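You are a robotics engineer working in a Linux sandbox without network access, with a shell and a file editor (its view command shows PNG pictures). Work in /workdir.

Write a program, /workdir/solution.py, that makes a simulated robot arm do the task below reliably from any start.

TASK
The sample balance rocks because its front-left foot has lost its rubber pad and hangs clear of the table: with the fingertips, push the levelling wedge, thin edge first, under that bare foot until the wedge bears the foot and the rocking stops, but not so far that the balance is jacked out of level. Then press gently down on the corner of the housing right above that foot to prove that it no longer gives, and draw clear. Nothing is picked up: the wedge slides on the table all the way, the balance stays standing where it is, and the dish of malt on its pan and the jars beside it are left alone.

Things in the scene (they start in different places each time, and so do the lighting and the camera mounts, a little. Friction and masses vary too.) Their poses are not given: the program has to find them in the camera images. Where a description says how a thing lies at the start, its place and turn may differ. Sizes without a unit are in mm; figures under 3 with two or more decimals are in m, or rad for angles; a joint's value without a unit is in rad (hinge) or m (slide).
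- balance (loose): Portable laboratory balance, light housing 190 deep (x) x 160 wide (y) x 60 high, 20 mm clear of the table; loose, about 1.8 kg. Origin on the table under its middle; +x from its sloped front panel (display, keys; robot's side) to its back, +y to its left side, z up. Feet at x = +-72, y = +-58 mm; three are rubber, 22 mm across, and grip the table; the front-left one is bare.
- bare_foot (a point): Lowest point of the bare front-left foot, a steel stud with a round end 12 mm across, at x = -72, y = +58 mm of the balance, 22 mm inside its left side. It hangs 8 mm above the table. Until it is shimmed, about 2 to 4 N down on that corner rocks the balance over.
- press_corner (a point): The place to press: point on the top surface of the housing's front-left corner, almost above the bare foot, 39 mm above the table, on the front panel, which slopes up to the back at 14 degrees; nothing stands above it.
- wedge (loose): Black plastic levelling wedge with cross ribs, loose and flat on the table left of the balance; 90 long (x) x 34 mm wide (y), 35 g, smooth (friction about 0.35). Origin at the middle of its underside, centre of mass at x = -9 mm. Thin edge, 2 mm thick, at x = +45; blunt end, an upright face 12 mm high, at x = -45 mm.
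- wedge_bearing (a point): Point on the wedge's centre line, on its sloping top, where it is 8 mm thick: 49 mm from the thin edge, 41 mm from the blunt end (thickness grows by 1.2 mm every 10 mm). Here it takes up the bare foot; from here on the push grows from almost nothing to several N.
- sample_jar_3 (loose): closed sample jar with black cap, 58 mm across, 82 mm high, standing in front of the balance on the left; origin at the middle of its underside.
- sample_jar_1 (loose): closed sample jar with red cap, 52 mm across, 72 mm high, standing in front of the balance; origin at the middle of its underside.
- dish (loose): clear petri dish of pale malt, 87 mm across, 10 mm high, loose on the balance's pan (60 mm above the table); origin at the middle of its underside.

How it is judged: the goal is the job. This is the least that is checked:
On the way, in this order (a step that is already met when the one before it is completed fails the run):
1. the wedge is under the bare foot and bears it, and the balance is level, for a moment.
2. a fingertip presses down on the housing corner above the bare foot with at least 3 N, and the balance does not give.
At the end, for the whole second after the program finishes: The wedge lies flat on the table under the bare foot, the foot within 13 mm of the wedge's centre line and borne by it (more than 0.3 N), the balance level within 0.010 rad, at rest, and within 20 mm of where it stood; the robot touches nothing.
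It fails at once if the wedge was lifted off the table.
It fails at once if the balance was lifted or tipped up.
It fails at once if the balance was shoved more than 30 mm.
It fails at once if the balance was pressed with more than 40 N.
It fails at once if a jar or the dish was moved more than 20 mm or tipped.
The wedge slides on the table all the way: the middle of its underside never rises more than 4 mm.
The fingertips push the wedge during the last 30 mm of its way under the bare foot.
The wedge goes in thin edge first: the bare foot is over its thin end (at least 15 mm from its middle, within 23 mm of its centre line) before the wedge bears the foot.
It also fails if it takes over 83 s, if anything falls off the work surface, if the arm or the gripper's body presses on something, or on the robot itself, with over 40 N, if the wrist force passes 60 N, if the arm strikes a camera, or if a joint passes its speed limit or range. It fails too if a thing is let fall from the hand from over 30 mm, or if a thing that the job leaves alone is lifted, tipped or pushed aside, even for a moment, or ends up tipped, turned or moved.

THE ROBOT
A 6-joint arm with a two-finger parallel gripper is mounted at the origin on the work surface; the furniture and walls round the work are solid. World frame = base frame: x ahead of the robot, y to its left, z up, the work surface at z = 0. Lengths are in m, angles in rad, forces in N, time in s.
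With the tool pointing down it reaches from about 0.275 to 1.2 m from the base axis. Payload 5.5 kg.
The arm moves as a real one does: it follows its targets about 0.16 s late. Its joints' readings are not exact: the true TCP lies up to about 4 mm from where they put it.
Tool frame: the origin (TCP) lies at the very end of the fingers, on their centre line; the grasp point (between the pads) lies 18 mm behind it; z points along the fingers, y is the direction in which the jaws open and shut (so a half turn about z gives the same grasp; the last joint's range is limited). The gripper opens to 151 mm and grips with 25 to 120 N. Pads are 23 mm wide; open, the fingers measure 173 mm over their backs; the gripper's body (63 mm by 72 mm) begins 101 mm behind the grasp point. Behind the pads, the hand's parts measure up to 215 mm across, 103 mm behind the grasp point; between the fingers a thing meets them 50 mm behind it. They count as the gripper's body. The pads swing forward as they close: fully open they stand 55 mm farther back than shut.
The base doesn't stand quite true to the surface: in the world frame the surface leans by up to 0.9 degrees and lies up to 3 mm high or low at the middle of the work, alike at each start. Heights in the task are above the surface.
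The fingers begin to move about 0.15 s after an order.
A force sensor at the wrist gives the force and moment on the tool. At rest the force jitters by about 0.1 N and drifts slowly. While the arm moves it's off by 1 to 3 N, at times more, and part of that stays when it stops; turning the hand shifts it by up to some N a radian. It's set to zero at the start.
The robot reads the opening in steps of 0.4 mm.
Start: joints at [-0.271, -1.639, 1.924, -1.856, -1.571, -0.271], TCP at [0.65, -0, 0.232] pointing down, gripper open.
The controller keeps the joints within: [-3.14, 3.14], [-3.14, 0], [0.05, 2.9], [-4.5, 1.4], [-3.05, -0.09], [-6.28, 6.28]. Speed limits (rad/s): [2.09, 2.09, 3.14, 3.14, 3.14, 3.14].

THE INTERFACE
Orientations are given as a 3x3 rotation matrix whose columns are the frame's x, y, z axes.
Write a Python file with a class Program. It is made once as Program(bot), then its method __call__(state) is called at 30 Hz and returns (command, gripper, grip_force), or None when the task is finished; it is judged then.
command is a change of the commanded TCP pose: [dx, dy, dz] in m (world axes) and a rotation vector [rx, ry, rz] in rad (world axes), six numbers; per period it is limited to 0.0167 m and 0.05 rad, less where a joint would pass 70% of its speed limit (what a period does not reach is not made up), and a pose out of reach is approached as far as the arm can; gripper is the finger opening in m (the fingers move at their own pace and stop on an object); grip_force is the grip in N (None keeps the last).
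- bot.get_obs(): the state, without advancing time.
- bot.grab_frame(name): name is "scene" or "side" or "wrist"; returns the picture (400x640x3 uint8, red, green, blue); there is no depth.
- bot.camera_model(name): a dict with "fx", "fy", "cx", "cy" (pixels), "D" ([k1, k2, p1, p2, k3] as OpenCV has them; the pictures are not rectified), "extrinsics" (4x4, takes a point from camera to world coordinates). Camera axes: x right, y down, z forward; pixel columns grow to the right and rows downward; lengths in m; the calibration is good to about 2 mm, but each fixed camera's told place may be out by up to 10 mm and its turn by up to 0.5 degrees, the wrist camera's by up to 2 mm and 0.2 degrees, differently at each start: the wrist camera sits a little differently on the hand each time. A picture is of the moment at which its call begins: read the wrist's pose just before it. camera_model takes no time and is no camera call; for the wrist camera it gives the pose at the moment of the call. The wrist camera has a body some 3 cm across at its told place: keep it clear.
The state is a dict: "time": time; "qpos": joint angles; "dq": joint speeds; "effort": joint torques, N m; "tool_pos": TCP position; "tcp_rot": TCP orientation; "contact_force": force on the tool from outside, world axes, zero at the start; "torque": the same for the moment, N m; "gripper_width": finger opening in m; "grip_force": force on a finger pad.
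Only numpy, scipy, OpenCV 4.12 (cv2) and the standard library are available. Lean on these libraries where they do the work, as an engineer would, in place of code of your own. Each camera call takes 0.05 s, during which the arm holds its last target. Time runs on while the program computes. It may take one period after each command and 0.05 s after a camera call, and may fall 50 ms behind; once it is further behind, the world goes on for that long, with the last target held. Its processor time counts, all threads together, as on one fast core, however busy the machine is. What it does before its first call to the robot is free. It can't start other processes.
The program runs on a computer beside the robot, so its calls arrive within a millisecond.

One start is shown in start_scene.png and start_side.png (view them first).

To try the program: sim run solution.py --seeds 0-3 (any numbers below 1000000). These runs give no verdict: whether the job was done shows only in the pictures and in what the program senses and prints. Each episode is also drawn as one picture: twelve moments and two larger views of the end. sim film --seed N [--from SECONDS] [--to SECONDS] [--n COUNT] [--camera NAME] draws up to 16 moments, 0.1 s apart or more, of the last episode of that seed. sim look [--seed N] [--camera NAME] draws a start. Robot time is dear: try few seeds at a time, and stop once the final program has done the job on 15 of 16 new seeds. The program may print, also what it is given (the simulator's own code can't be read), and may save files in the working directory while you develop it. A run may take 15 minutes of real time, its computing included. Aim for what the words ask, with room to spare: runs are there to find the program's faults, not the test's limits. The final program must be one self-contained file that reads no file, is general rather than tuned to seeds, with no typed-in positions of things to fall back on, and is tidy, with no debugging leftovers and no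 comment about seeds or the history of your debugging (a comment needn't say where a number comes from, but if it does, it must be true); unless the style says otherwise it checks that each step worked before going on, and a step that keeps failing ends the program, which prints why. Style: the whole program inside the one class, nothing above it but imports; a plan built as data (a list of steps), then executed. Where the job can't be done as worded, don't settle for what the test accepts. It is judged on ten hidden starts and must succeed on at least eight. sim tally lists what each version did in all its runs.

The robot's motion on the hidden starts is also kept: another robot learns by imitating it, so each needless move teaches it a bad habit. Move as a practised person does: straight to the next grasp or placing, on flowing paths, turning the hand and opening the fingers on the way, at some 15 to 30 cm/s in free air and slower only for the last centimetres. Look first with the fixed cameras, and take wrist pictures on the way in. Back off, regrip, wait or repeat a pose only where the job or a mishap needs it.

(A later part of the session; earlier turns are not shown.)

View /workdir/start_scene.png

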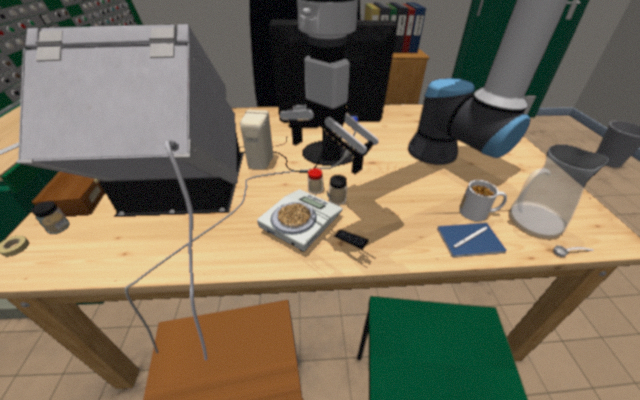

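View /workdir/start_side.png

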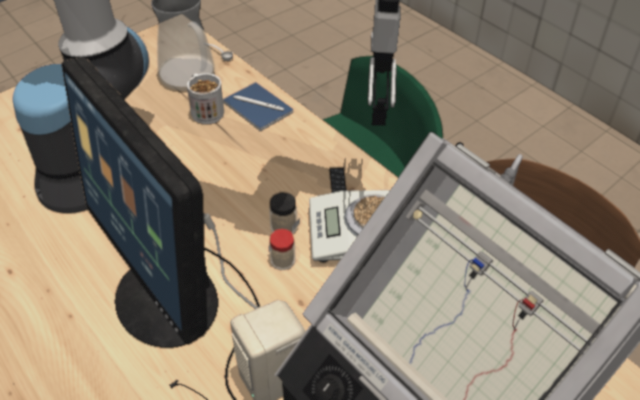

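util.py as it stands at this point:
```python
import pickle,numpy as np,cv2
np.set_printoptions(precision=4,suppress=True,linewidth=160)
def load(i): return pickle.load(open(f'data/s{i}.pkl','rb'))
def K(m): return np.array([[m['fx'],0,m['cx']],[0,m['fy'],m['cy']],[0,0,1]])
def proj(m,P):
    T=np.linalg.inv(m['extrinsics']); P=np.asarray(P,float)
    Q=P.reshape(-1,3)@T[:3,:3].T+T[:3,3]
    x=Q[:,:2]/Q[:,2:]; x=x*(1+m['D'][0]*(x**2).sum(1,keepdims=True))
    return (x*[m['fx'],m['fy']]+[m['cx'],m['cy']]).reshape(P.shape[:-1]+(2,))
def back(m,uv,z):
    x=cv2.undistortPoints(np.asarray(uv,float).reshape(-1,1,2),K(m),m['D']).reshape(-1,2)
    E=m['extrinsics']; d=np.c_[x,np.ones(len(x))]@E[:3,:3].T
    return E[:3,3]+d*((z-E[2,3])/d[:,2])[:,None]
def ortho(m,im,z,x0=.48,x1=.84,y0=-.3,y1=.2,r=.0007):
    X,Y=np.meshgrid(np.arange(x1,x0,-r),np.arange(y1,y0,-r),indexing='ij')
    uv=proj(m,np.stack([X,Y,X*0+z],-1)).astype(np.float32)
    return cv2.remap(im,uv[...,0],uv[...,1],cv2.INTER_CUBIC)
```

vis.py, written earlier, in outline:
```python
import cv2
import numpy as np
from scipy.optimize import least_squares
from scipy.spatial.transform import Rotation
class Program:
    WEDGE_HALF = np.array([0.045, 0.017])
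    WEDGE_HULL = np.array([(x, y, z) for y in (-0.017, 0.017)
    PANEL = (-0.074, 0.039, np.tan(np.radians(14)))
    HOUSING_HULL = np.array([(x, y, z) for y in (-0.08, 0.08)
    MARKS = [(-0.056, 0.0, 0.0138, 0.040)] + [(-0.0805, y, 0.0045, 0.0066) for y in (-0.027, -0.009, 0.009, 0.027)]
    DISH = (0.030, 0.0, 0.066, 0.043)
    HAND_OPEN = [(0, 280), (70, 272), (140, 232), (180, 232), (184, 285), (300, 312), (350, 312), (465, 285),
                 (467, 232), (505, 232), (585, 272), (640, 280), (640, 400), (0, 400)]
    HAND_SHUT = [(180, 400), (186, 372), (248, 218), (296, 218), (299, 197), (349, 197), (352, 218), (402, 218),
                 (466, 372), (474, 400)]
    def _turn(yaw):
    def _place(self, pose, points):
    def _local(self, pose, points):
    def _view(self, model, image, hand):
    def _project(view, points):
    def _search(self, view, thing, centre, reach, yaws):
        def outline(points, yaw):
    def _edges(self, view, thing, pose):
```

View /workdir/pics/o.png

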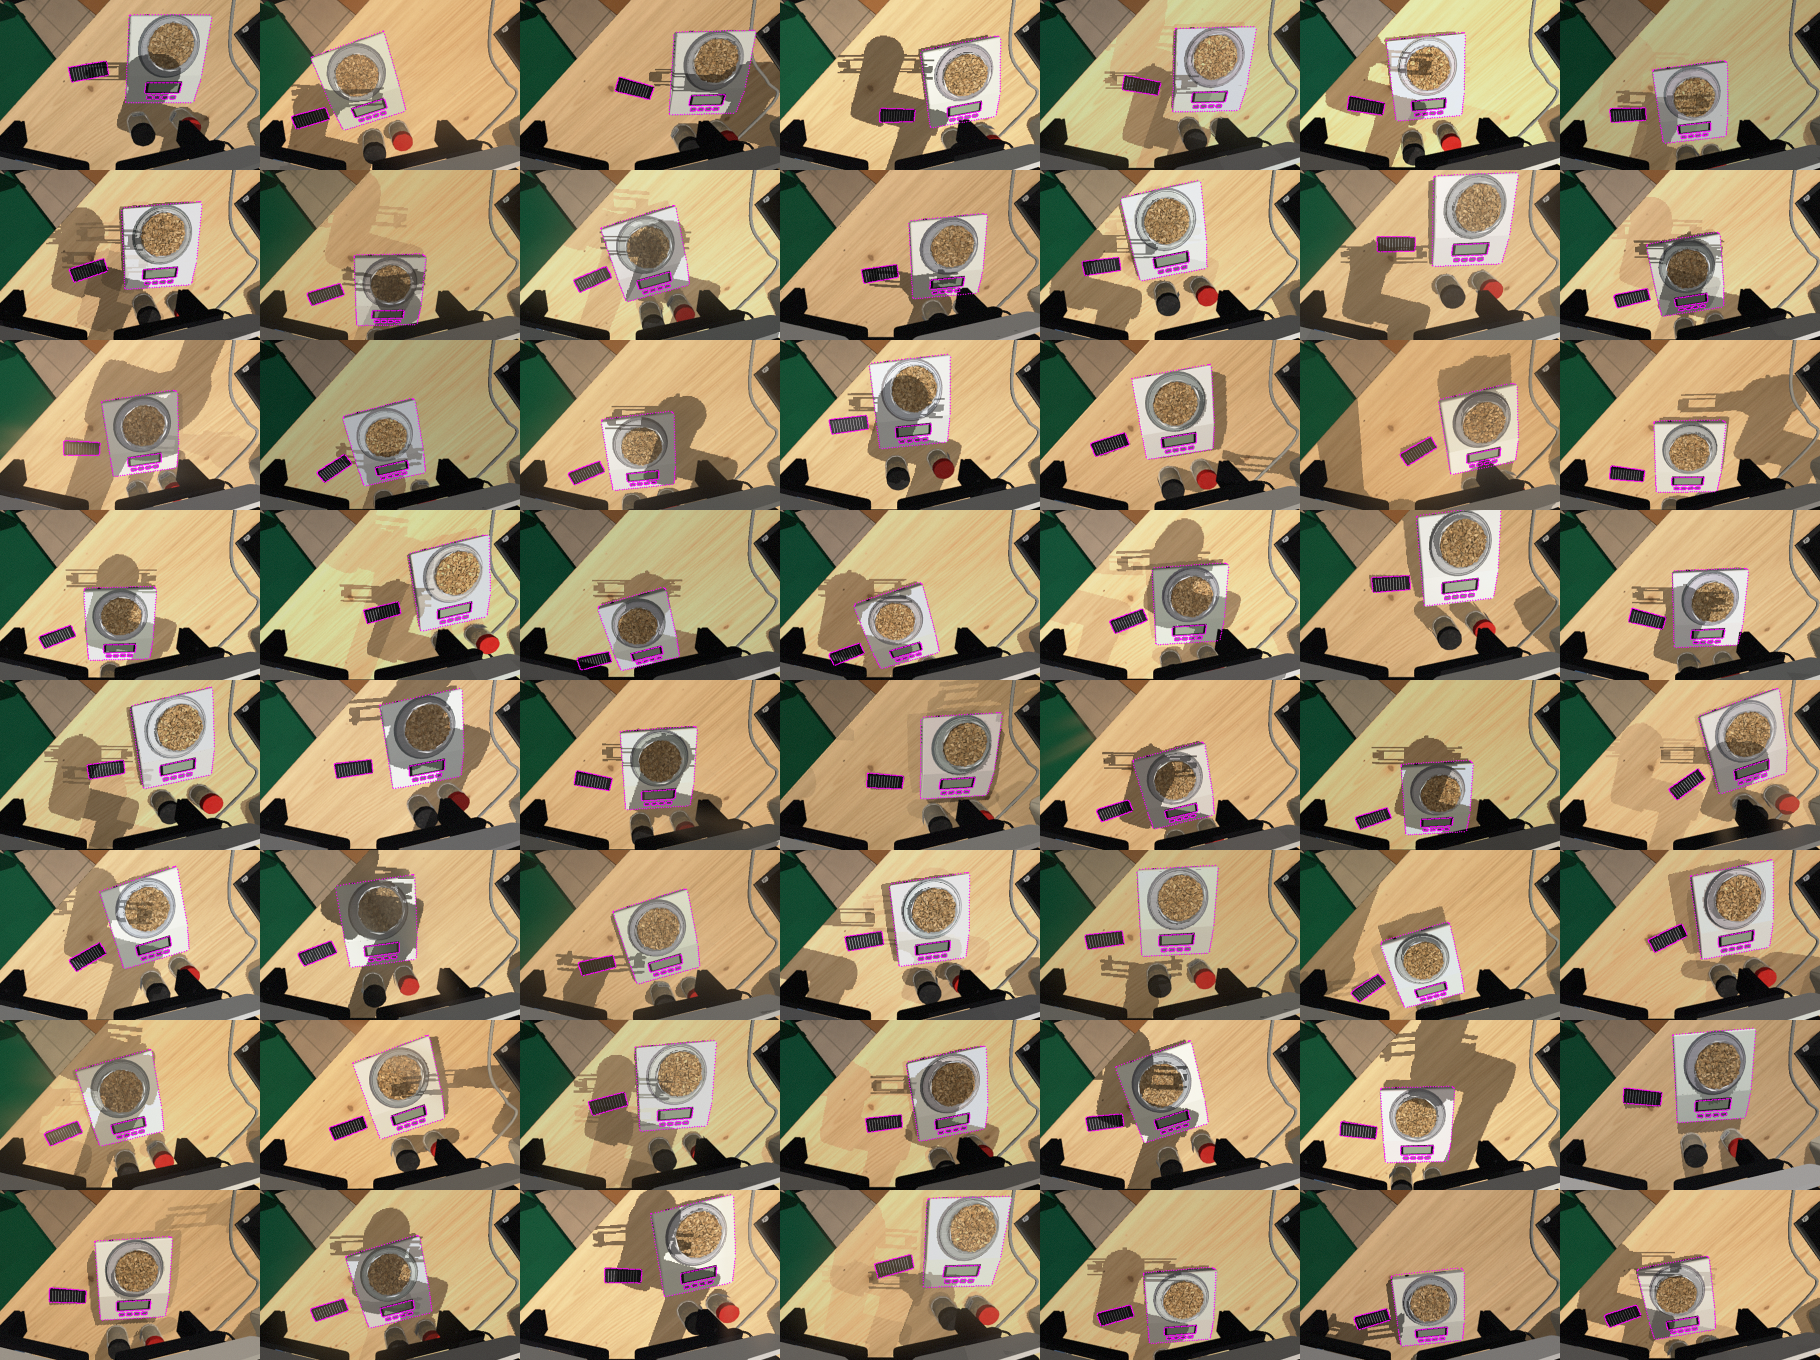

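```bash
cd /workdir; cat > cal.py <<'E'
from util import *
from vis import Program
from scipy.optimize import least_squares
from scipy.sparse import lil_matrix
P=Program(); m=load(0)['wrist'][0]
ims,res=pickle.load(open('data/res.pkl','rb'))
log,pics=pickle.load(open('data/ex1.pkl','rb'))
names='zf xk zt zb hx hy bx by ba bb kx ky kp ka kb zp'.split()
q=np.array([33,-30,49,20,95,80,-56,0,13.8,40,-80.5,0,18,4.5,6.6,39.])
q0=q.copy()
def setm(q):
    zf,xk,zt,zb,hx,hy,bx,by,ba,bb,kx,ky,kp,ka,kb,zp=q/1e3
    P.HOUSING_HULL=np.array([(x,y,z) for y in (-hy,hy) for x,z in ((-hx,zb),(-hx,zf),(xk,zt),(hx,zt),(hx,zb))])
    P.MARKS=[(bx,by,ba,bb)]+[(kx,ky+k*kp,ka,kb) for k in (-1.5,-.5,.5,1.5)]
    P.PANEL=(-.074,zp,P.PANEL[2])
poses=np.array([r[0] for r in res]); V=[P._view(m,im,P.HAND_OPEN) for im in ims]
def loops():
    x0,z0,sl=P.PANEL
    return [P.HOUSING_HULL]+[np.array([(x+dx,y+dy,z0+sl*(x+dx-x0)) for dx in (-a,a) for dy in (-b,b)]) for x,y,a,b in P.MARKS]
def sd(pose,L,px):
    h=proj(m,P._place(pose,L)); h=h[cv2.convexHull(np.float32(h),returnPoints=False)[:,0]]
    t=np.roll(h,-1,0)-h; n=t[:,::-1]*(1,-1)/np.linalg.norm(t,axis=1,keepdims=True)
    return ((px[:,None]-h)*n).sum(2).max(1)
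for it in range(2):
    setm(q); obs=[]
    for i,v in enumerate(V):
        poses[i],sh=P._fit(v,'balance',poses[i],np.array([.02,.02,.01,.2]),(3,3))
        pts,ch,r,px,n=P.dbg
        k=np.where(ch=='wood',0,1+np.abs(np.array([sd(poses[i],L,px) for L in loops()[1:]])).argmin(0))
        obs.append([px[k==j] for j in range(6)])
    def f(x):
        setm(x[:16]); Ls=loops()
        return np.concatenate([sd(p,L,px) for p,o in zip(x[16:].reshape(-1,4)/1e3,obs) for L,px in zip(Ls,o)]+[(x[:16]-q0)*np.array([.3,.1,.3,.3,30,1]+[.01]*9+[.5])])
    n=[sum(map(len,o)) for o in obs]; S=lil_matrix((sum(n)+16,16+4*len(n)),dtype=int); S[:,:16]=1
    for i,(a,b) in enumerate(zip(np.cumsum([0]+n),np.cumsum(n))): S[a:b,16+4*i:20+4*i]=1
    r=least_squares(f,np.r_[q,poses.ravel()*1e3],jac_sparsity=S,loss='soft_l1',f_scale=.4,max_nfev=25,x_scale='jac')
    q=r.x[:16]; poses=r.x[16:].reshape(-1,4)/1e3
    print(dict(zip(names,q.round(2).tolist())),np.median(abs(r.fun)),poses[:,2].mean(),poses[:,2].std())
    A=np.c_[np.ones(56),poses[:,:2]-[.62,-.1]];c=np.linalg.lstsq(A,poses[:,2])[0];print(c,(A@c-poses[:,2]).std())
print(poses[:8])
E
time python3 cal.py
cat > t2.py <<'E'
from util import *
from vis import Program
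import time
cv2.setNumThreads(1)
P=Program();ims,res=pickle.load(open('data/res.pkl','rb'))
for i in range(8):
    v=P._view(*load(i)['scene'],None); t=time.process_time()
    b,s=P._search(v,'balance',np.array([.65,0,0]),.3,np.radians(np.arange(-42,43,7)))
    w,s2=P._search(v,'wedge',P._place(b,[-.04,.17,0]),.08,b[3]-np.pi/2+np.radians(np.arange(-45,46,9)))
    print(b-res[i][0],round(s,2),w-res[i][1],round(s2,2),time.process_time()-t)
E
python3 t2.py
```

```text
{'zf': 31.22, 'xk': -25.64, 'zt': 49.4, 'zb': 26.18, 'hx': 95.0, 'hy': 79.88, 'bx': -52.53, 'by': -0.29, 'ba': 14.57, 'bb': 39.04, 'kx': -78.52, 'ky': -0.2, 'kp': 18.07, 'ka': 5.12, 'kb': 7.1, 'zp': 38.78} 0.1288299754481514 0.0033290156523744915 0.0011849927800395858
[0.0033 0.0061 0.0062] 0.001147270009467131
{'zf': 31.27, 'xk': -25.74, 'zt': 49.3, 'zb': 26.09, 'hx': 95.0, 'hy': 79.9, 'bx': -52.53, 'by': -0.29, 'ba': 14.57, 'bb': 39.03, 'kx': -78.51, 'ky': -0.21, 'kp': 18.06, 'ka': 5.12, 'kb': 7.1, 'zp': 38.84} 0.11845263714029475 0.0033205465069444766 0.0011943693489661134
[0.0033 0.0065 0.0065] 0.0011527453731823057
[[ 0.6781 -0.1371  0.0037  0.0052]
 [ 0.6263 -0.0005  0.0045  0.3297]
 [ 0.6486 -0.1937  0.0037  0.0286]
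 [ 0.6252 -0.1817  0.0038  0.2022]
 [ 0.6552 -0.1531  0.0013  0.0289]
 [ 0.6373 -0.0578  0.0029  0.0966]
 [ 0.5776 -0.0717  0.0045  0.1303]
 [ 0.6408 -0.1297  0.0046  0.0802]]
[-0.0129 -0.0015 -0.0003 -0.0023] 0.86 [-0.0114 -0.0015 -0.0027 -0.0107] 0.89 0.16071349099999988
[ 0.0069  0.0002 -0.003   0.0348] 0.88 [ 0.0101 -0.0003 -0.0029  0.0968] 0.83 0.15449450999999992
[ 0.0052  0.0208  0.0016 -0.0262] 0.81 [ 0.0034  0.0147 -0.0027 -0.0317] 0.84 0.15856939100000011
[ 0.001   0.008   0.0008 -0.0763] 0.87 [ 0.0048  0.0031 -0.003  -0.0034] 0.84 0.1418636849999999
[-0.0097 -0.0051  0.0025 -0.0258] 0.87 [-0.0099 -0.0074 -0.0016  0.0399] 0.86 0.15915540100000003
[-0.0005 -0.0062 -0.0016  0.0263] 0.9 [-0.0006 -0.0033 -0.0014  0.0256] 0.87 0.14202109500000004
[ 0.0054 -0.0032 -0.0002 -0.0039] 0.9 [ 0.004  -0.0014 -0.0004 -0.0495] 0.84 0.13354159200000026
[-0.0076  0.0068 -0.0014  0.0436] 0.87 [-0.0064  0.0084 -0.0014 -0.0273] 0.82 0.16049311200000016

real	0m12.679s
user	0m20.782s
sys	0m0.249s
```

```bash
cd /workdir; cat > solution.py <<'E'
import cv2
import numpy as np
from scipy.optimize import least_squares


class Program:
    """Slides the levelling wedge under the balance's bare foot, then presses on that corner to prove it firm.

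    A pose is (x, y, z, yaw). The hand points down throughout, with its fingers shut and its x axis along
    the wedge, so that the wrist camera looks down on the wedge as it is pushed. Each step of the plan is a
    generator of commands that returns None when it has worked and the reason when it has not.
    """

    # The balance, in its own frame. MARKS are the display and the keys: x, y, half depth, half width.
    FOOT = np.array([-0.072, 0.058, 0.0])
    PRESS_XY = (-0.069, 0.060)
    PANEL = (-0.095, 0.0313, 0.26)  # x and z of the front edge, slope
    HOUSING = np.array([(x, y, z) for y in (-0.08, 0.08) for x, z in
                        ((-0.095, 0.026), (-0.095, 0.0313), (-0.0257, 0.0493), (0.095, 0.0493), (0.095, 0.026))])
    MARKS = [(-0.0525, 0.0, 0.0146, 0.039)] + [(-0.0785, y, 0.0051, 0.0071) for y in (-0.027, -0.009, 0.009, 0.027)]
    MARK_RISE = 0.002
    DISH_CENTRE, DISH_RADIUS = (0.030, 0.0, 0.066), 0.043

    # The wedge, in its own frame.
    WEDGE = np.array([(x, y, z) for y in (-0.017, 0.017) for x, z in
                      ((-0.045, 0.0), (-0.045, 0.012), (-0.037, 0.012), (0.045, 0.002), (0.045, 0.0))])
    WEDGE_MASS_X = -0.009
    WEDGE_BEARING_X = -0.004
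    WEDGE_GYRATION = 0.035  # lever of the table's friction about the centre of mass

    # The hand: half the shut fingertips' size, where they touch the wedge, and what it hides from its camera.
    TIP_HALF = 0.011
    AT_END = -0.045 - TIP_HALF
    AT_SIDE = 0.017 + TIP_HALF
    HAND_OPEN = [(0, 280), (70, 272), (140, 232), (180, 232), (184, 285), (300, 312), (350, 312), (465, 285),
                 (467, 232), (505, 232), (585, 272), (640, 280), (640, 400), (0, 400)]
    HAND_SHUT = [(180, 400), (186, 372), (248, 218), (296, 218), (299, 197), (349, 197), (352, 218), (402, 218),
                 (466, 372), (474, 400)]

    # Motion. METRIC weighs a turn of the hand against its travel.
    PERIOD = 1 / 30
    METRIC = np.array([1.0, 1.0, 1.0, 0.15])
    ACCELERATION = 0.9
    FREE_SPEED, NEAR_SPEED, PUSH_SPEED, SEAT_SPEED, TOUCH_SPEED = 0.29, 0.15, 0.07, 0.010, 0.004
    SKIM = 0.0025  # height of the fingertips over the table as they push
    STAND_OFF = 0.007
    MAX_CURVATURE = 5.0
    MAX_SKEW = np.radians(16)  # of the wedge from square to the housing, so that the fingers stay clear of it

    # Forces.
    BEARING_FORCE = 2.0
    PRESS_FORCE = 8.0
    ALARM_FORCE = 35.0
    MAX_GIVE = 0.001
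    TRIES = 3

    def __init__(self, bot):
        cv2.setNumThreads(1)
        self.bot = bot
        self.state = self.pose = self.balance = self.wedge = self.table = None
        self.velocity = np.zeros(4)
        self.dt = self.PERIOD
        self.opening = 0.0
        # Name, action, and the step to go back to if it fails.
        self.plan = [
            ("locate", self._locate, "locate"),
            ("set down", self._set_down, "set down"),
            ("line up", self._line_up, "line up"),
            ("push in", self._push_in, "line up"),
            ("press", self._press, "push in"),
        ]
        self.commands = self._execute()

    def __call__(self, state):
        if self.state is None:
            self.pose = self._tool(state)
        else:
            self.dt = np.clip(state["time"] - self.state["time"], self.PERIOD, 3 * self.PERIOD)
        self.state = state
        return next(self.commands, None)

    def _execute(self):
        names = [name for name, _, _ in self.plan]
        failures = dict.fromkeys(names, 0)
        index = 0
        while index < len(self.plan):
            name, action, fallback = self.plan[index]
            fault = yield from action()
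            if fault is None:
                index += 1
                continue
            failures[name] += 1
            print(f"{name}: {fault}")
            if failures[name] == self.TRIES:
                print(f"giving up: '{name}' failed {self.TRIES} times")
                break
            index = names.index(fallback)
        else:
            print("done: the wedge bears the foot and the corner is firm")
        yield from self._draw_clear()

    # ---- steps ----

    def _locate(self):
        """Finds the balance and the wedge with the scene camera, then closely with the wrist camera."""
        scene, wrist = self._look("scene"), self._look("wrist")
        yield self._drive(np.zeros(4))
        below_hand = np.r_[self.pose[:2], 0, 0]
        rough = self._search(scene, "balance", below_hand, 0.3, 42)
        guess = self._search(wrist, "balance", *((below_hand, 0.25, 42) if rough is None else (rough, 0.04, 12)))
        balance = None if guess is None else self._fit(wrist, "balance", guess, (0.02, 0.02, 0.01, 0.2), (8, 4, 2))
        if balance is None:
            return "the balance is not to be seen"
        self.balance = balance
        beside = self._carry(balance, (-0.04, 0.17, 0, -np.pi / 2))
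        rough = self._search(scene, "wedge", beside, 0.09, 42)
        guess = self._search(wrist, "wedge", *((beside, 0.09, 42) if rough is None else (rough, 0.03, 12)))
        self.wedge = rough if guess is None else guess
        if self.wedge is None:
            return "the wedge is not to be seen"
        self._track_wedge(wrist)

    def _set_down(self):
        """Brings the fingertips down where the first push starts and feels the height of the table."""
        yield from self._glide(self._first_contact(0.035), self.FREE_SPEED, blend=0.04)
        while self.state["gripper_width"] > 0.003 and self.state["time"] < 5:
            yield self._toward(self._first_contact(0.035), self.NEAR_SPEED)
        if not self._track_wedge(self._look("wrist"), 0.03):
            return "the wedge is not where it was first seen"
        yield from self._glide(self._first_contact(0.025), self.NEAR_SPEED, blend=0.008)
        yield from self._glide(self._first_contact(0.005), self.NEAR_SPEED)
        touched = yield from self._touch(self.wedge[2] - 0.003)
        self.table = self.wedge[2] if touched is None else self.state["tool_pos"][2]
        yield self._step(np.r_[0, 0, self.table + self.SKIM - self.pose[2], 0])

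    def _line_up(self):
        """Nudges the wedge from the side until it points at the foot, unless steering alone will do."""
        if self._aimed():
            return None
        contact, target = self._plan_nudge()
        side = np.sign(contact[1])
        yield from self._go_round(contact + (0, side * self.STAND_OFF))
        yield from self._glide(self._skimming(self.wedge, contact), self.PUSH_SPEED, blend=0.003)
        yield from self._glide(self._skimming(target, contact), self.PUSH_SPEED)
        self.wedge = target
        leaving = contact + (-0.03, side * 0.012)
        yield from self._glide(self._skimming(target, leaving), self.NEAR_SPEED, blend=0.012)
        if not self._track_wedge(self._look("wrist"), 0.05):
            return "lost sight of the wedge"
        if not self._aimed():
            return "the wedge does not point at the foot"

    def _push_in(self):
        """Pushes the blunt end, steering by the wrist camera, until the foot's weight is felt."""
        yield from self._go_round(np.array([self.AT_END - self.STAND_OFF, 0]))
        yield from self._glide(self._skimming(self.wedge, (self.AT_END, 0)), self.PUSH_SPEED, blend=0.002)
        held = np.array([-self.AT_END, 0, self.wedge[2] - self.pose[2], 0])
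        looks = [mark for mark in (0.085, 0.055, 0.03) if mark < self._foot_from(self.wedge)[0]]
        loads = []
        while True:
            ahead, aside = self._foot_from(self._carry(self.pose, held))
            to_go = ahead - self.WEDGE_BEARING_X
            if looks and ahead < looks[0]:
                looks.pop(0)
                tool = self._tool(self.bot.get_obs())
                self.wedge = self._carry(tool, held)
                if not self._track_wedge(self._look("wrist"), 0.04):
                    return "lost sight of the wedge"
                seen = self._relative(tool, self.wedge)
                if abs(seen[0] - held[0]) > 0.008 or abs(seen[1]) > 0.012 or abs(seen[3]) > 0.2:
                    return "the wedge has slipped off the fingertips"
                held[[1, 3]] = seen[[1, 3]]
            if to_go < 0.010:
                loads.append(-self.state["contact_force"] @ self._turn(self.pose[3])[:, 0])
                if len(loads) > 8 and min(loads[-3:]) - np.median(loads[:-3]) > self.BEARING_FORCE:
                    break
            if to_go < -0.008:
                self.wedge = self._carry(self.pose, held)
                return "the foot's weight never came onto the wedge"
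            speed = np.clip(5 * (to_go - 0.008), self.SEAT_SPEED, self.PUSH_SPEED)
            bend = np.clip(3 * aside / (ahead - self.WEDGE_MASS_X) ** 2, -self.MAX_CURVATURE, self.MAX_CURVATURE)
            bend *= to_go > 0.015
            swing = -bend * (self.WEDGE_MASS_X - self.AT_END)
            yield self._drive(speed * np.r_[self._turn(self.pose[3]) @ (1, swing, 0), bend])
        self.velocity[:] = 0
        for _ in range(6):
            yield self._drive(np.zeros(4))
        self.wedge = self._carry(self._tool(self.state), held)
        ahead, aside = self._foot_from(self.wedge)
        if abs(ahead - self.WEDGE_BEARING_X) > 0.012 or abs(aside) > 0.010:
            return "the wedge stopped with the foot off its bearing point"

    def _press(self):
        """Presses on the corner above the foot, harder than it took to rock it, and measures how far it gives."""
        x, y = self.PRESS_XY
        # The fingertips meet the sloping panel with their uphill edge.
        skew = self.pose[3] - self.balance[3]
        uphill = self.TIP_HALF * (abs(np.cos(skew)) + abs(np.sin(skew)))
        spot = self._carry(self.balance, (x - uphill, y, 0, skew))
        spot[2] = self.table + self._panel_height(x)
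        rise = spot[2] + 0.02 - self.pose[2]
        yield from self._glide(self._carry(self.pose, (-0.008, 0, 0.002, 0)), self.PUSH_SPEED, blend=0.005)
        yield from self._glide(self._carry(self.pose, (-0.004, 0, rise, 0)), self.NEAR_SPEED, blend=0.012)
        yield from self._glide(spot + (0, 0, 0.02, 0), self.NEAR_SPEED, blend=0.012)
        yield from self._glide(spot + (0, 0, 0.003, 0), self.NEAR_SPEED)
        unloaded = yield from self._touch(spot[2] - 0.006)
        if unloaded is None:
            return "the housing was not felt"
        first = self.state["tool_pos"][2]
        yield self._step(np.r_[0, 0, first - 0.0001 - self.pose[2], 0])
        held_for, deadline = 0.0, self.state["time"] + 4
        while held_for < 0.5:
            load = self.state["contact_force"][2] - unloaded
            if first - self.state["tool_pos"][2] > self.MAX_GIVE or self.state["time"] > deadline:
                return "the corner still gives"
            held_for += self.dt * (load > 0.7 * self.PRESS_FORCE)
            yield self._step(np.r_[0, 0, 4e-6 * (load - self.PRESS_FORCE), 0])

    def _draw_clear(self):
        """Lifts the hand up and back, away from the balance."""
        if self.table is not None:
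            yield from self._glide(self._carry(self.pose, (-0.035, 0, 0.09, 0)), self.FREE_SPEED)

    # ---- planning the pushes ----

    def _foot_from(self, wedge):
        """The bare foot in the wedge's frame: ahead, to the left."""
        return self._relative(wedge, self._carry(self.balance, np.r_[self.FOOT, 0]))[:2]

    def _aimed(self):
        """Whether steering from the blunt end brings the wedge under the foot, about square to the housing."""
        ahead, aside = self._foot_from(self.wedge)
        reach = ahead - self.WEDGE_MASS_X
        skew = self.wedge[3] - self.balance[3] + np.pi / 2 + 1.5 * aside / reach
        return abs(aside) < max(0.006, self.MAX_CURVATURE * reach ** 2 / 3) and abs(skew) < self.MAX_SKEW

    def _plan_nudge(self):
        """The fingertips' place on the wedge's side, and the pose that a push there takes the wedge to.

        A push ahead of the centre of mass or behind it turns the wedge as it slides. Of the lines through
        the foot, the one is chosen that is most nearly square to the housing and needs no extreme lever.
        """
        mass = self._carry(self.wedge, (self.WEDGE_MASS_X, 0, 0, 0))
        skews = np.linspace(-0.7, 0.7, 29) * self.MAX_SKEW
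        options = []
        for skew in skews:
            heading = self.balance[3] - np.pi / 2 + skew
            turn = heading - mass[3]
            slide = self._foot_from(np.r_[mass[:3], heading])[1] / np.cos(turn / 2)
            lever = self.WEDGE_GYRATION ** 2 * turn / slide
            usable = np.clip(lever, -0.020, 0.010)
            moved = self._carry(mass, (-slide * np.sin(turn / 2), slide * np.cos(turn / 2), 0, turn))
            options.append((abs(skew) + 100 * abs(lever - usable),
                            np.array([self.WEDGE_MASS_X + usable, -np.sign(slide) * self.AT_SIDE]),
                            self._carry(moved, (-self.WEDGE_MASS_X, 0, 0, 0))))
        return min(options, key=lambda option: option[0])[1:]

    def _first_contact(self, height):
        """The hand's pose at a height over the place from which the first push starts."""
        if self._aimed():
            return self._carry(self.wedge, (self.AT_END - self.STAND_OFF, 0, height, 0))
        x, y = self._plan_nudge()[0]
        return self._carry(self.wedge, (x, y + np.sign(y) * self.STAND_OFF, height, 0))

    def _skimming(self, wedge, place):
        """The hand's pose just over the table at a place in the wedge's frame."""
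        return self._carry(wedge, (*place, self.table + self.SKIM - wedge[2], 0))

    def _go_round(self, place):
        """Moves to a place at the wedge's side or blunt end, round its corners or down from above."""
        here = self._relative(self.wedge, self.pose)
        goal = self._skimming(self.wedge, place)
        if here[2] > 0.02:
            yield from self._glide(self.pose + (0, 0, 0.02, 0), self.NEAR_SPEED, blend=0.008)
            yield from self._glide(np.r_[goal[:2], self.pose[2], goal[3]], self.NEAR_SPEED, blend=0.005)
        else:
            sides = [0 if point[0] < self.AT_END + 0.008 else np.sign(point[1]) for point in (here, place)]
            for side in sides if sides[0] != sides[1] else ():
                if side:
                    corner = (self.AT_END - 0.012, side * (self.AT_SIDE + 0.008))
                    yield from self._glide(self._skimming(self.wedge, corner), self.NEAR_SPEED, blend=0.007)
        yield from self._glide(goal, self.NEAR_SPEED, blend=0.003)

    # ---- motion ----

    def _step(self, change):
        """The command that changes the commanded pose, cut to what one period allows."""
        change = change / max(1, np.linalg.norm(change[:3]) / 0.016, abs(change[3]) / 0.049)
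        self.pose = self.pose + change
        return np.r_[change[:3], 0, 0, change[3]], self.opening, 25.0

    def _drive(self, velocity):
        """The command that brings the hand's velocity toward the given one within the acceleration limit."""
        change = velocity - self.velocity
        self.velocity += change / max(1, np.linalg.norm(change * self.METRIC) / (self.ACCELERATION * self.dt))
        return self._step(self.velocity * self.dt)

    def _toward(self, goal, speed):
        distance = max(np.linalg.norm((goal - self.pose) * self.METRIC), 1e-9)
        speed = min(speed, np.sqrt(self.ACCELERATION * distance), distance / self.dt)
        return self._drive((goal - self.pose) * speed / distance)

    def _glide(self, goal, speed, blend=0.0005):
        """Heads for a pose; the next move takes over, still in motion, once it is nearer than the blend."""
        while np.linalg.norm((goal - self.pose) * self.METRIC) > blend:
            yield self._toward(goal, speed)

    def _touch(self, floor):
        """Sinks slowly until the fingertips touch; returns the unloaded force reading, or None at the floor."""
        readings = []
        while self.pose[2] > floor:
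            reading = self.state["contact_force"][2]
            settling = self.state["tool_pos"][2] - self.pose[2] > 0.002
            if readings and reading - np.median(readings[-10:]) > (6.0 if settling else 1.8):
                self.velocity[:] = 0
                return np.median(readings[-10:])
            readings.append(reading)
            yield self._drive(np.array([0, 0, -self.TOUCH_SPEED, 0]))
        self.velocity[:] = 0

    # ---- frames ----

    @staticmethod
    def _tool(state):
        return np.r_[state["tool_pos"], np.arctan2(state["tcp_rot"][1][0], state["tcp_rot"][0][0])]

    @staticmethod
    def _turn(yaw):
        return cv2.Rodrigues(np.array([0.0, 0.0, yaw]))[0]

    def _place(self, pose, points):
        return np.asarray(points) @ self._turn(pose[3]).T + pose[:3]

    def _carry(self, frame, local):
        """A pose given in a frame, in the world."""
        return np.r_[self._place(frame, local[:3]), frame[3] + local[3]]

    def _relative(self, frame, pose):
        """A pose given in the world, in a frame."""
        return np.r_[(pose[:3] - frame[:3]) @ self._turn(frame[3]), pose[3] - frame[3]]

    def _panel_height(self, x):
        front_x, front_z, slope = self.PANEL
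        return front_z + slope * (x - front_x)

    # ---- vision ----

    def _look(self, camera):
        """Takes a picture and prepares its channels: 'red' without the wedge's ribs, 'wood' free of shadows."""
        model = self.bot.camera_model(camera)
        image = self.bot.grab_frame(camera)
        to_camera = np.linalg.inv(model["extrinsics"])
        clear = np.full(image.shape[:2], 255, np.uint8)
        if camera == "wrist":
            hand = self.HAND_OPEN if self.state["gripper_width"] > 0.075 else self.HAND_SHUT
            cv2.fillPoly(clear, [np.array(hand)], 0)
        red, green, blue = cv2.split(image.astype(np.float32))
        return {
            "K": np.array([[model["fx"], 0, model["cx"]], [0, model["fy"], model["cy"]], [0, 0, 1]]),
            "D": np.asarray(model["D"], float),
            "R": to_camera[:3, :3],
            "t": to_camera[:3, 3],
            "eye": np.asarray(model["extrinsics"])[:3, 3],
            "clear": clear,
            "green": green,
            "red": cv2.morphologyEx(cv2.GaussianBlur(red, (3, 3), 0.6), cv2.MORPH_OPEN, np.ones((5, 5), np.uint8)),
            "wood": 250 * cv2.GaussianBlur((red - blue) / (red + blue + 20), (3, 3), 0.7),
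        }

    @staticmethod
    def _project(view, points):
        local = points @ view["R"].T + view["t"]
        return cv2.projectPoints(local, np.zeros(3), np.zeros(3), view["K"], view["D"])[0][:, 0]

    def _track_wedge(self, view, reach=0.0):
        """Updates the wedge's pose from a wrist picture, searching within the reach if it is not where expected."""
        housing = np.int32(self._project(view, self._place(self.balance, self.HOUSING)))
        cv2.fillConvexPoly(view["clear"], cv2.convexHull(housing), 0)
        spread = (0.01, 0.01, 0.001, 0.2)
        pose = self._fit(view, "wedge", self.wedge, spread, (10, 4, 2))
        if pose is None and reach:
            guess = self._search(view, "wedge", self.wedge, reach, 30)
            pose = None if guess is None else self._fit(view, "wedge", guess, spread, (6, 2))
        if pose is not None:
            self.wedge = pose
        return pose is not None

    def _search(self, view, thing, around, reach, degrees):
        """Matches a thing's outline in a top view, within a reach and a turn of a pose; None if nothing fits."""
        if thing == "balance":
            hull, source, step, half, height = self.HOUSING, np.clip(view["wood"], 15, 60), 0.004, 38, 0.045
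        else:
            hull, source, step, half, height = self.WEDGE, np.log(view["red"] + 30), 0.002, 30, 0.006
        span = half + int(reach / step)
        corner = np.r_[around[:2] - span * step, around[2] + height]
        to_camera = np.c_[view["R"][:, :2] * step, view["R"] @ corner + view["t"]]
        maps = cv2.initUndistortRectifyMap(view["K"], view["D"], np.linalg.inv(to_camera), np.eye(3),
                                           (2 * span + 1,) * 2, cv2.CV_32FC1)
        top = cv2.remap(cv2.blur(source, (3, 3)), *maps, cv2.INTER_LINEAR)
        seen = cv2.remap(view["clear"], *maps, cv2.INTER_NEAREST) > 0
        if not seen.any():
            return None
        top[~seen] = top[seen].mean()

        def paint(template, points, yaw, value):
            rays = self._place(np.r_[around[:3], yaw], points) - view["eye"]
            flat = view["eye"] + rays * (corner[2] - view["eye"][2]) / rays[:, 2:]
            outline = cv2.convexHull(np.int32(16 * ((flat[:, :2] - around[:2]) / step + half)))
            cv2.fillConvexPoly(template, outline, value, shift=4)

        ring = np.linspace(0, 2 * np.pi, 20)
        dish = self.DISH_CENTRE + self.DISH_RADIUS * np.c_[np.cos(ring), np.sin(ring), 0 * ring]
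        best, best_score = None, 0.65
        for yaw in around[3] + np.radians(np.arange(-degrees, degrees + 1, 6)):
            template = np.full((2 * half + 1,) * 2, 255, np.uint8)
            paint(template, hull, yaw, 0)
            mask = 255 - cv2.erode(template, cv2.getStructuringElement(cv2.MORPH_ELLIPSE, (11, 11)))
            if thing == "balance":
                paint(template, dish, yaw, 255)
            scores = cv2.matchTemplate(top, np.float32(template), cv2.TM_CCOEFF_NORMED, mask=mask)
            _, score, _, at = cv2.minMaxLoc(np.where(np.abs(scores) <= 1, scores, 0))
            if score > best_score:
                best, best_score = np.r_[corner[:2] + (np.array(at) + half) * step, around[2], yaw], score
        return best

    def _edges(self, view, thing, pose):
        """Points on a thing's outlines, the outlines' directions there, and the channel that is lower inside."""
        loops = [(self.WEDGE, "red")]
        if thing == "balance":
            loops = [(self.HOUSING, "wood")] + [
                (np.array([(x + dx, y + dy, self._panel_height(x + dx) + self.MARK_RISE)
                           for dx in (-a, a) for dy in (-b, b)]), "green") for x, y, a, b in self.MARKS]
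        points, along, channels = [], [], []
        for corners, channel in loops:
            pixels = np.float32(self._project(view, self._place(pose, corners)))
            corners = corners[cv2.convexHull(pixels, returnPoints=False)[:, 0]]
            for start, end in zip(corners, np.roll(corners, -1, 0)):
                length = np.linalg.norm(end - start)
                count = int(length / (0.006 if channel == "wood" else 0.003))
                points.append(np.linspace(start, end, count + 2)[1:-1])
                along.append(np.tile((end - start) / length, (count, 1)))
                channels += [channel] * count
        return np.vstack(points), np.vstack(along), np.array(channels)

    def _fit(self, view, thing, guess, spread, reaches):
        """Fits a thing's outlines to the edges within ever fewer pixels of them; None if too few agree."""
        pose = np.array(guess)
        for reach in reaches:
            points, along, channels = self._edges(view, thing, pose)
            pixels = self._project(view, self._place(pose, points))
            tangent = self._project(view, self._place(pose, points + 0.001 * along)) - pixels
            normal = tangent[:, ::-1] * (1, -1) / np.linalg.norm(tangent, axis=1, keepdims=True)
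            grid = np.float32(pixels[:, None] + np.arange(-reach - 2, reach + 2.1, 0.5)[:, None] * normal[:, None])
            profile = np.zeros(grid.shape[:2], np.float32)
            for channel in set(channels):
                rows = channels == channel
                profile[rows] = cv2.remap(view[channel], grid[rows], None, cv2.INTER_LINEAR)
            rise = profile[:, 4:] - profile[:, :-4]
            peak = rise[:, 2:-2].argmax(1) + 2
            before, top, after = (rise[np.arange(len(peak)), peak + k] for k in (-1, 0, 1))
            vertex = np.clip((before - after) / np.minimum(2 * (before - 2 * top + after), -1e-6), -1, 1)
            offset = (peak - 2 + vertex) / 2 - reach
            seen = cv2.remap(view["clear"], grid, None, cv2.INTER_NEAREST).all(1)
            found = seen & (top > 8)
            if found.sum() < 15:
                return None
            shifts = [self._project(view, self._place(pose + 1e-4 * axis, points)) - pixels for axis in np.eye(4)]
            slopes = (np.array(shifts) * normal).sum(2).T / 1e-4
            system = np.vstack([slopes[found], np.diag(1 / np.array(spread))])
            target = np.r_[offset[found], (guess - pose) / spread]
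            fit = least_squares(lambda x: system @ x - target, np.linalg.lstsq(system, target)[0],
                                lambda x: system.copy(), loss="cauchy", f_scale=reach / 4, x_scale="jac", ftol=1e-3)
            pose += fit.x
        return pose if np.sum(np.abs(fit.fun[:-4]) < 1) > 0.65 * seen.sum() else None
E
cat > devtail.txt <<'E'

import pickle, time
np.set_printoptions(precision=4,suppress=True,linewidth=170)
Base=Program
class Rec:
    def __init__(s,bot,o): s.b=bot; s.o=o
    def get_obs(s): return s.b.get_obs()
    def camera_model(s,c): return s.b.camera_model(c)
    def grab_frame(s,c):
        st=s.b.get_obs(); m=s.b.camera_model(c); im=s.b.grab_frame(c); s.o.pics.append((c,st,m,im)); return im
class Program(Base):
    def __init__(s,bot):
        s.log=[]; s.pics=[]; s.tag=''; s.fits=[]
        super().__init__(Rec(bot,s))
        def wrap(n,a):
            def g():
                s.tag=n; r=yield from a()
                if s.wedge is not None:
                    print('%5.2f %-8s'%(s.state['time'],n),'foot',(s._foot_from(s.wedge)*1e3).round(1),'skew %.1f'%np.degrees(s.wedge[3]-s.balance[3]+np.pi/2),'wz %.1f bz %.1f'%(s.wedge[2]*1e3,s.balance[2]*1e3),'tz %.1f'%(s.state['tool_pos'][2]*1e3))
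                return r
            return g
        s.plan=[(n,wrap(n,a),f) for n,a,f in s.plan]
    def _track_wedge(s,v,*a):
        w=s.wedge.copy(); r=super()._track_wedge(v,*a); d=s._relative(w,s.wedge)
        print('      track',r,(d[:3]*1e3).round(1),round(np.degrees(d[3]),1)); s.fits.append((len(s.pics)-1,s.wedge.copy())); return r
    def _execute(s):
        yield from super()._execute()
        s.tag='inspect'; print('end time',round(s.state['time'],2))
        for _ in range(30): yield s._drive(np.zeros(4))
        yield from s._glide(s._carry(s.balance,(-.13,.13,.09,-.3)),.25)
        for _ in range(15): yield s._drive(np.zeros(4))
        v=s._look('wrist'); b0=s.balance.copy()
        b=s._fit(v,'balance',b0,(.01,.01,.005,.1),(8,4,2))
        if b is not None: s.balance=b
        s._track_wedge(v)
        print('INSPECT balance moved',None if b is None else (s._relative(b0,b)*1e3).round(1),'foot',(s._foot_from(s.wedge)*1e3).round(1))
        n='data/r_%d.pkl'%(time.time()*1000%1e8); print(n)
        pickle.dump((s.log,s.pics,s.fits,s.balance),open(n,'wb'))
    def __call__(s,st):
        r=super().__call__(st); s.log.append(dict(st,cmd=s.pose.copy(),tag=s.tag)); return r
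E
cat solution.py devtail.txt > dev.py; sim run dev.py --seeds 0
```

```text
seed 0: ran (15.64 s, 0.14 s of it while the program computed)
  peaks (forces smoothed over 0.04 s; joint_speed as a share of its limit): {'wrist_N': 7.68, 'joint_speed': 0.47}
  printed:
          track True [-0.9  0.7 -0. ] 3.2
     0.13 locate   foot [ 99.7 -65.4] skew 9.2 wz 3.4 bz 3.4 tz 232.0
          track True [-1.9  1.4 -0. ] -0.2
     2.52 set down foot [101.9 -66.4] skew 9.0 wz 3.4 bz 3.4 tz 6.2
          track True [-1.3  0.7  0.2] 1.0
     3.69 line up  foot [108.4  -2.5] skew 1.0 wz 3.6 bz 3.4 tz 8.7
          track True [ 0.2 -0.6  0.3] 0.1
          track True [ 1.4 -0.   0.2] -0.0
          track True [ 0.6 -0.   0.1] 0.0
     7.53 push in  foot [-5.   0.1] skew -0.1 wz 3.5 bz 3.4 tz 8.7
    10.93 press    foot [-5.   0.1] skew -0.1 wz 3.5 bz 3.4 tz 44.1
    done: the wedge bears the foot and the corner is firm
    end time 11.62
          track True [ 0.9 -0.9  0.1] -0.1
    INSPECT balance moved [1.1 0.9 1.6 1.3] foot [-6.7  2. ]
    data/r_13507529.pkl
seed 0 drawn, picture: /workdir/pics/film_11_0.png
1 run
```

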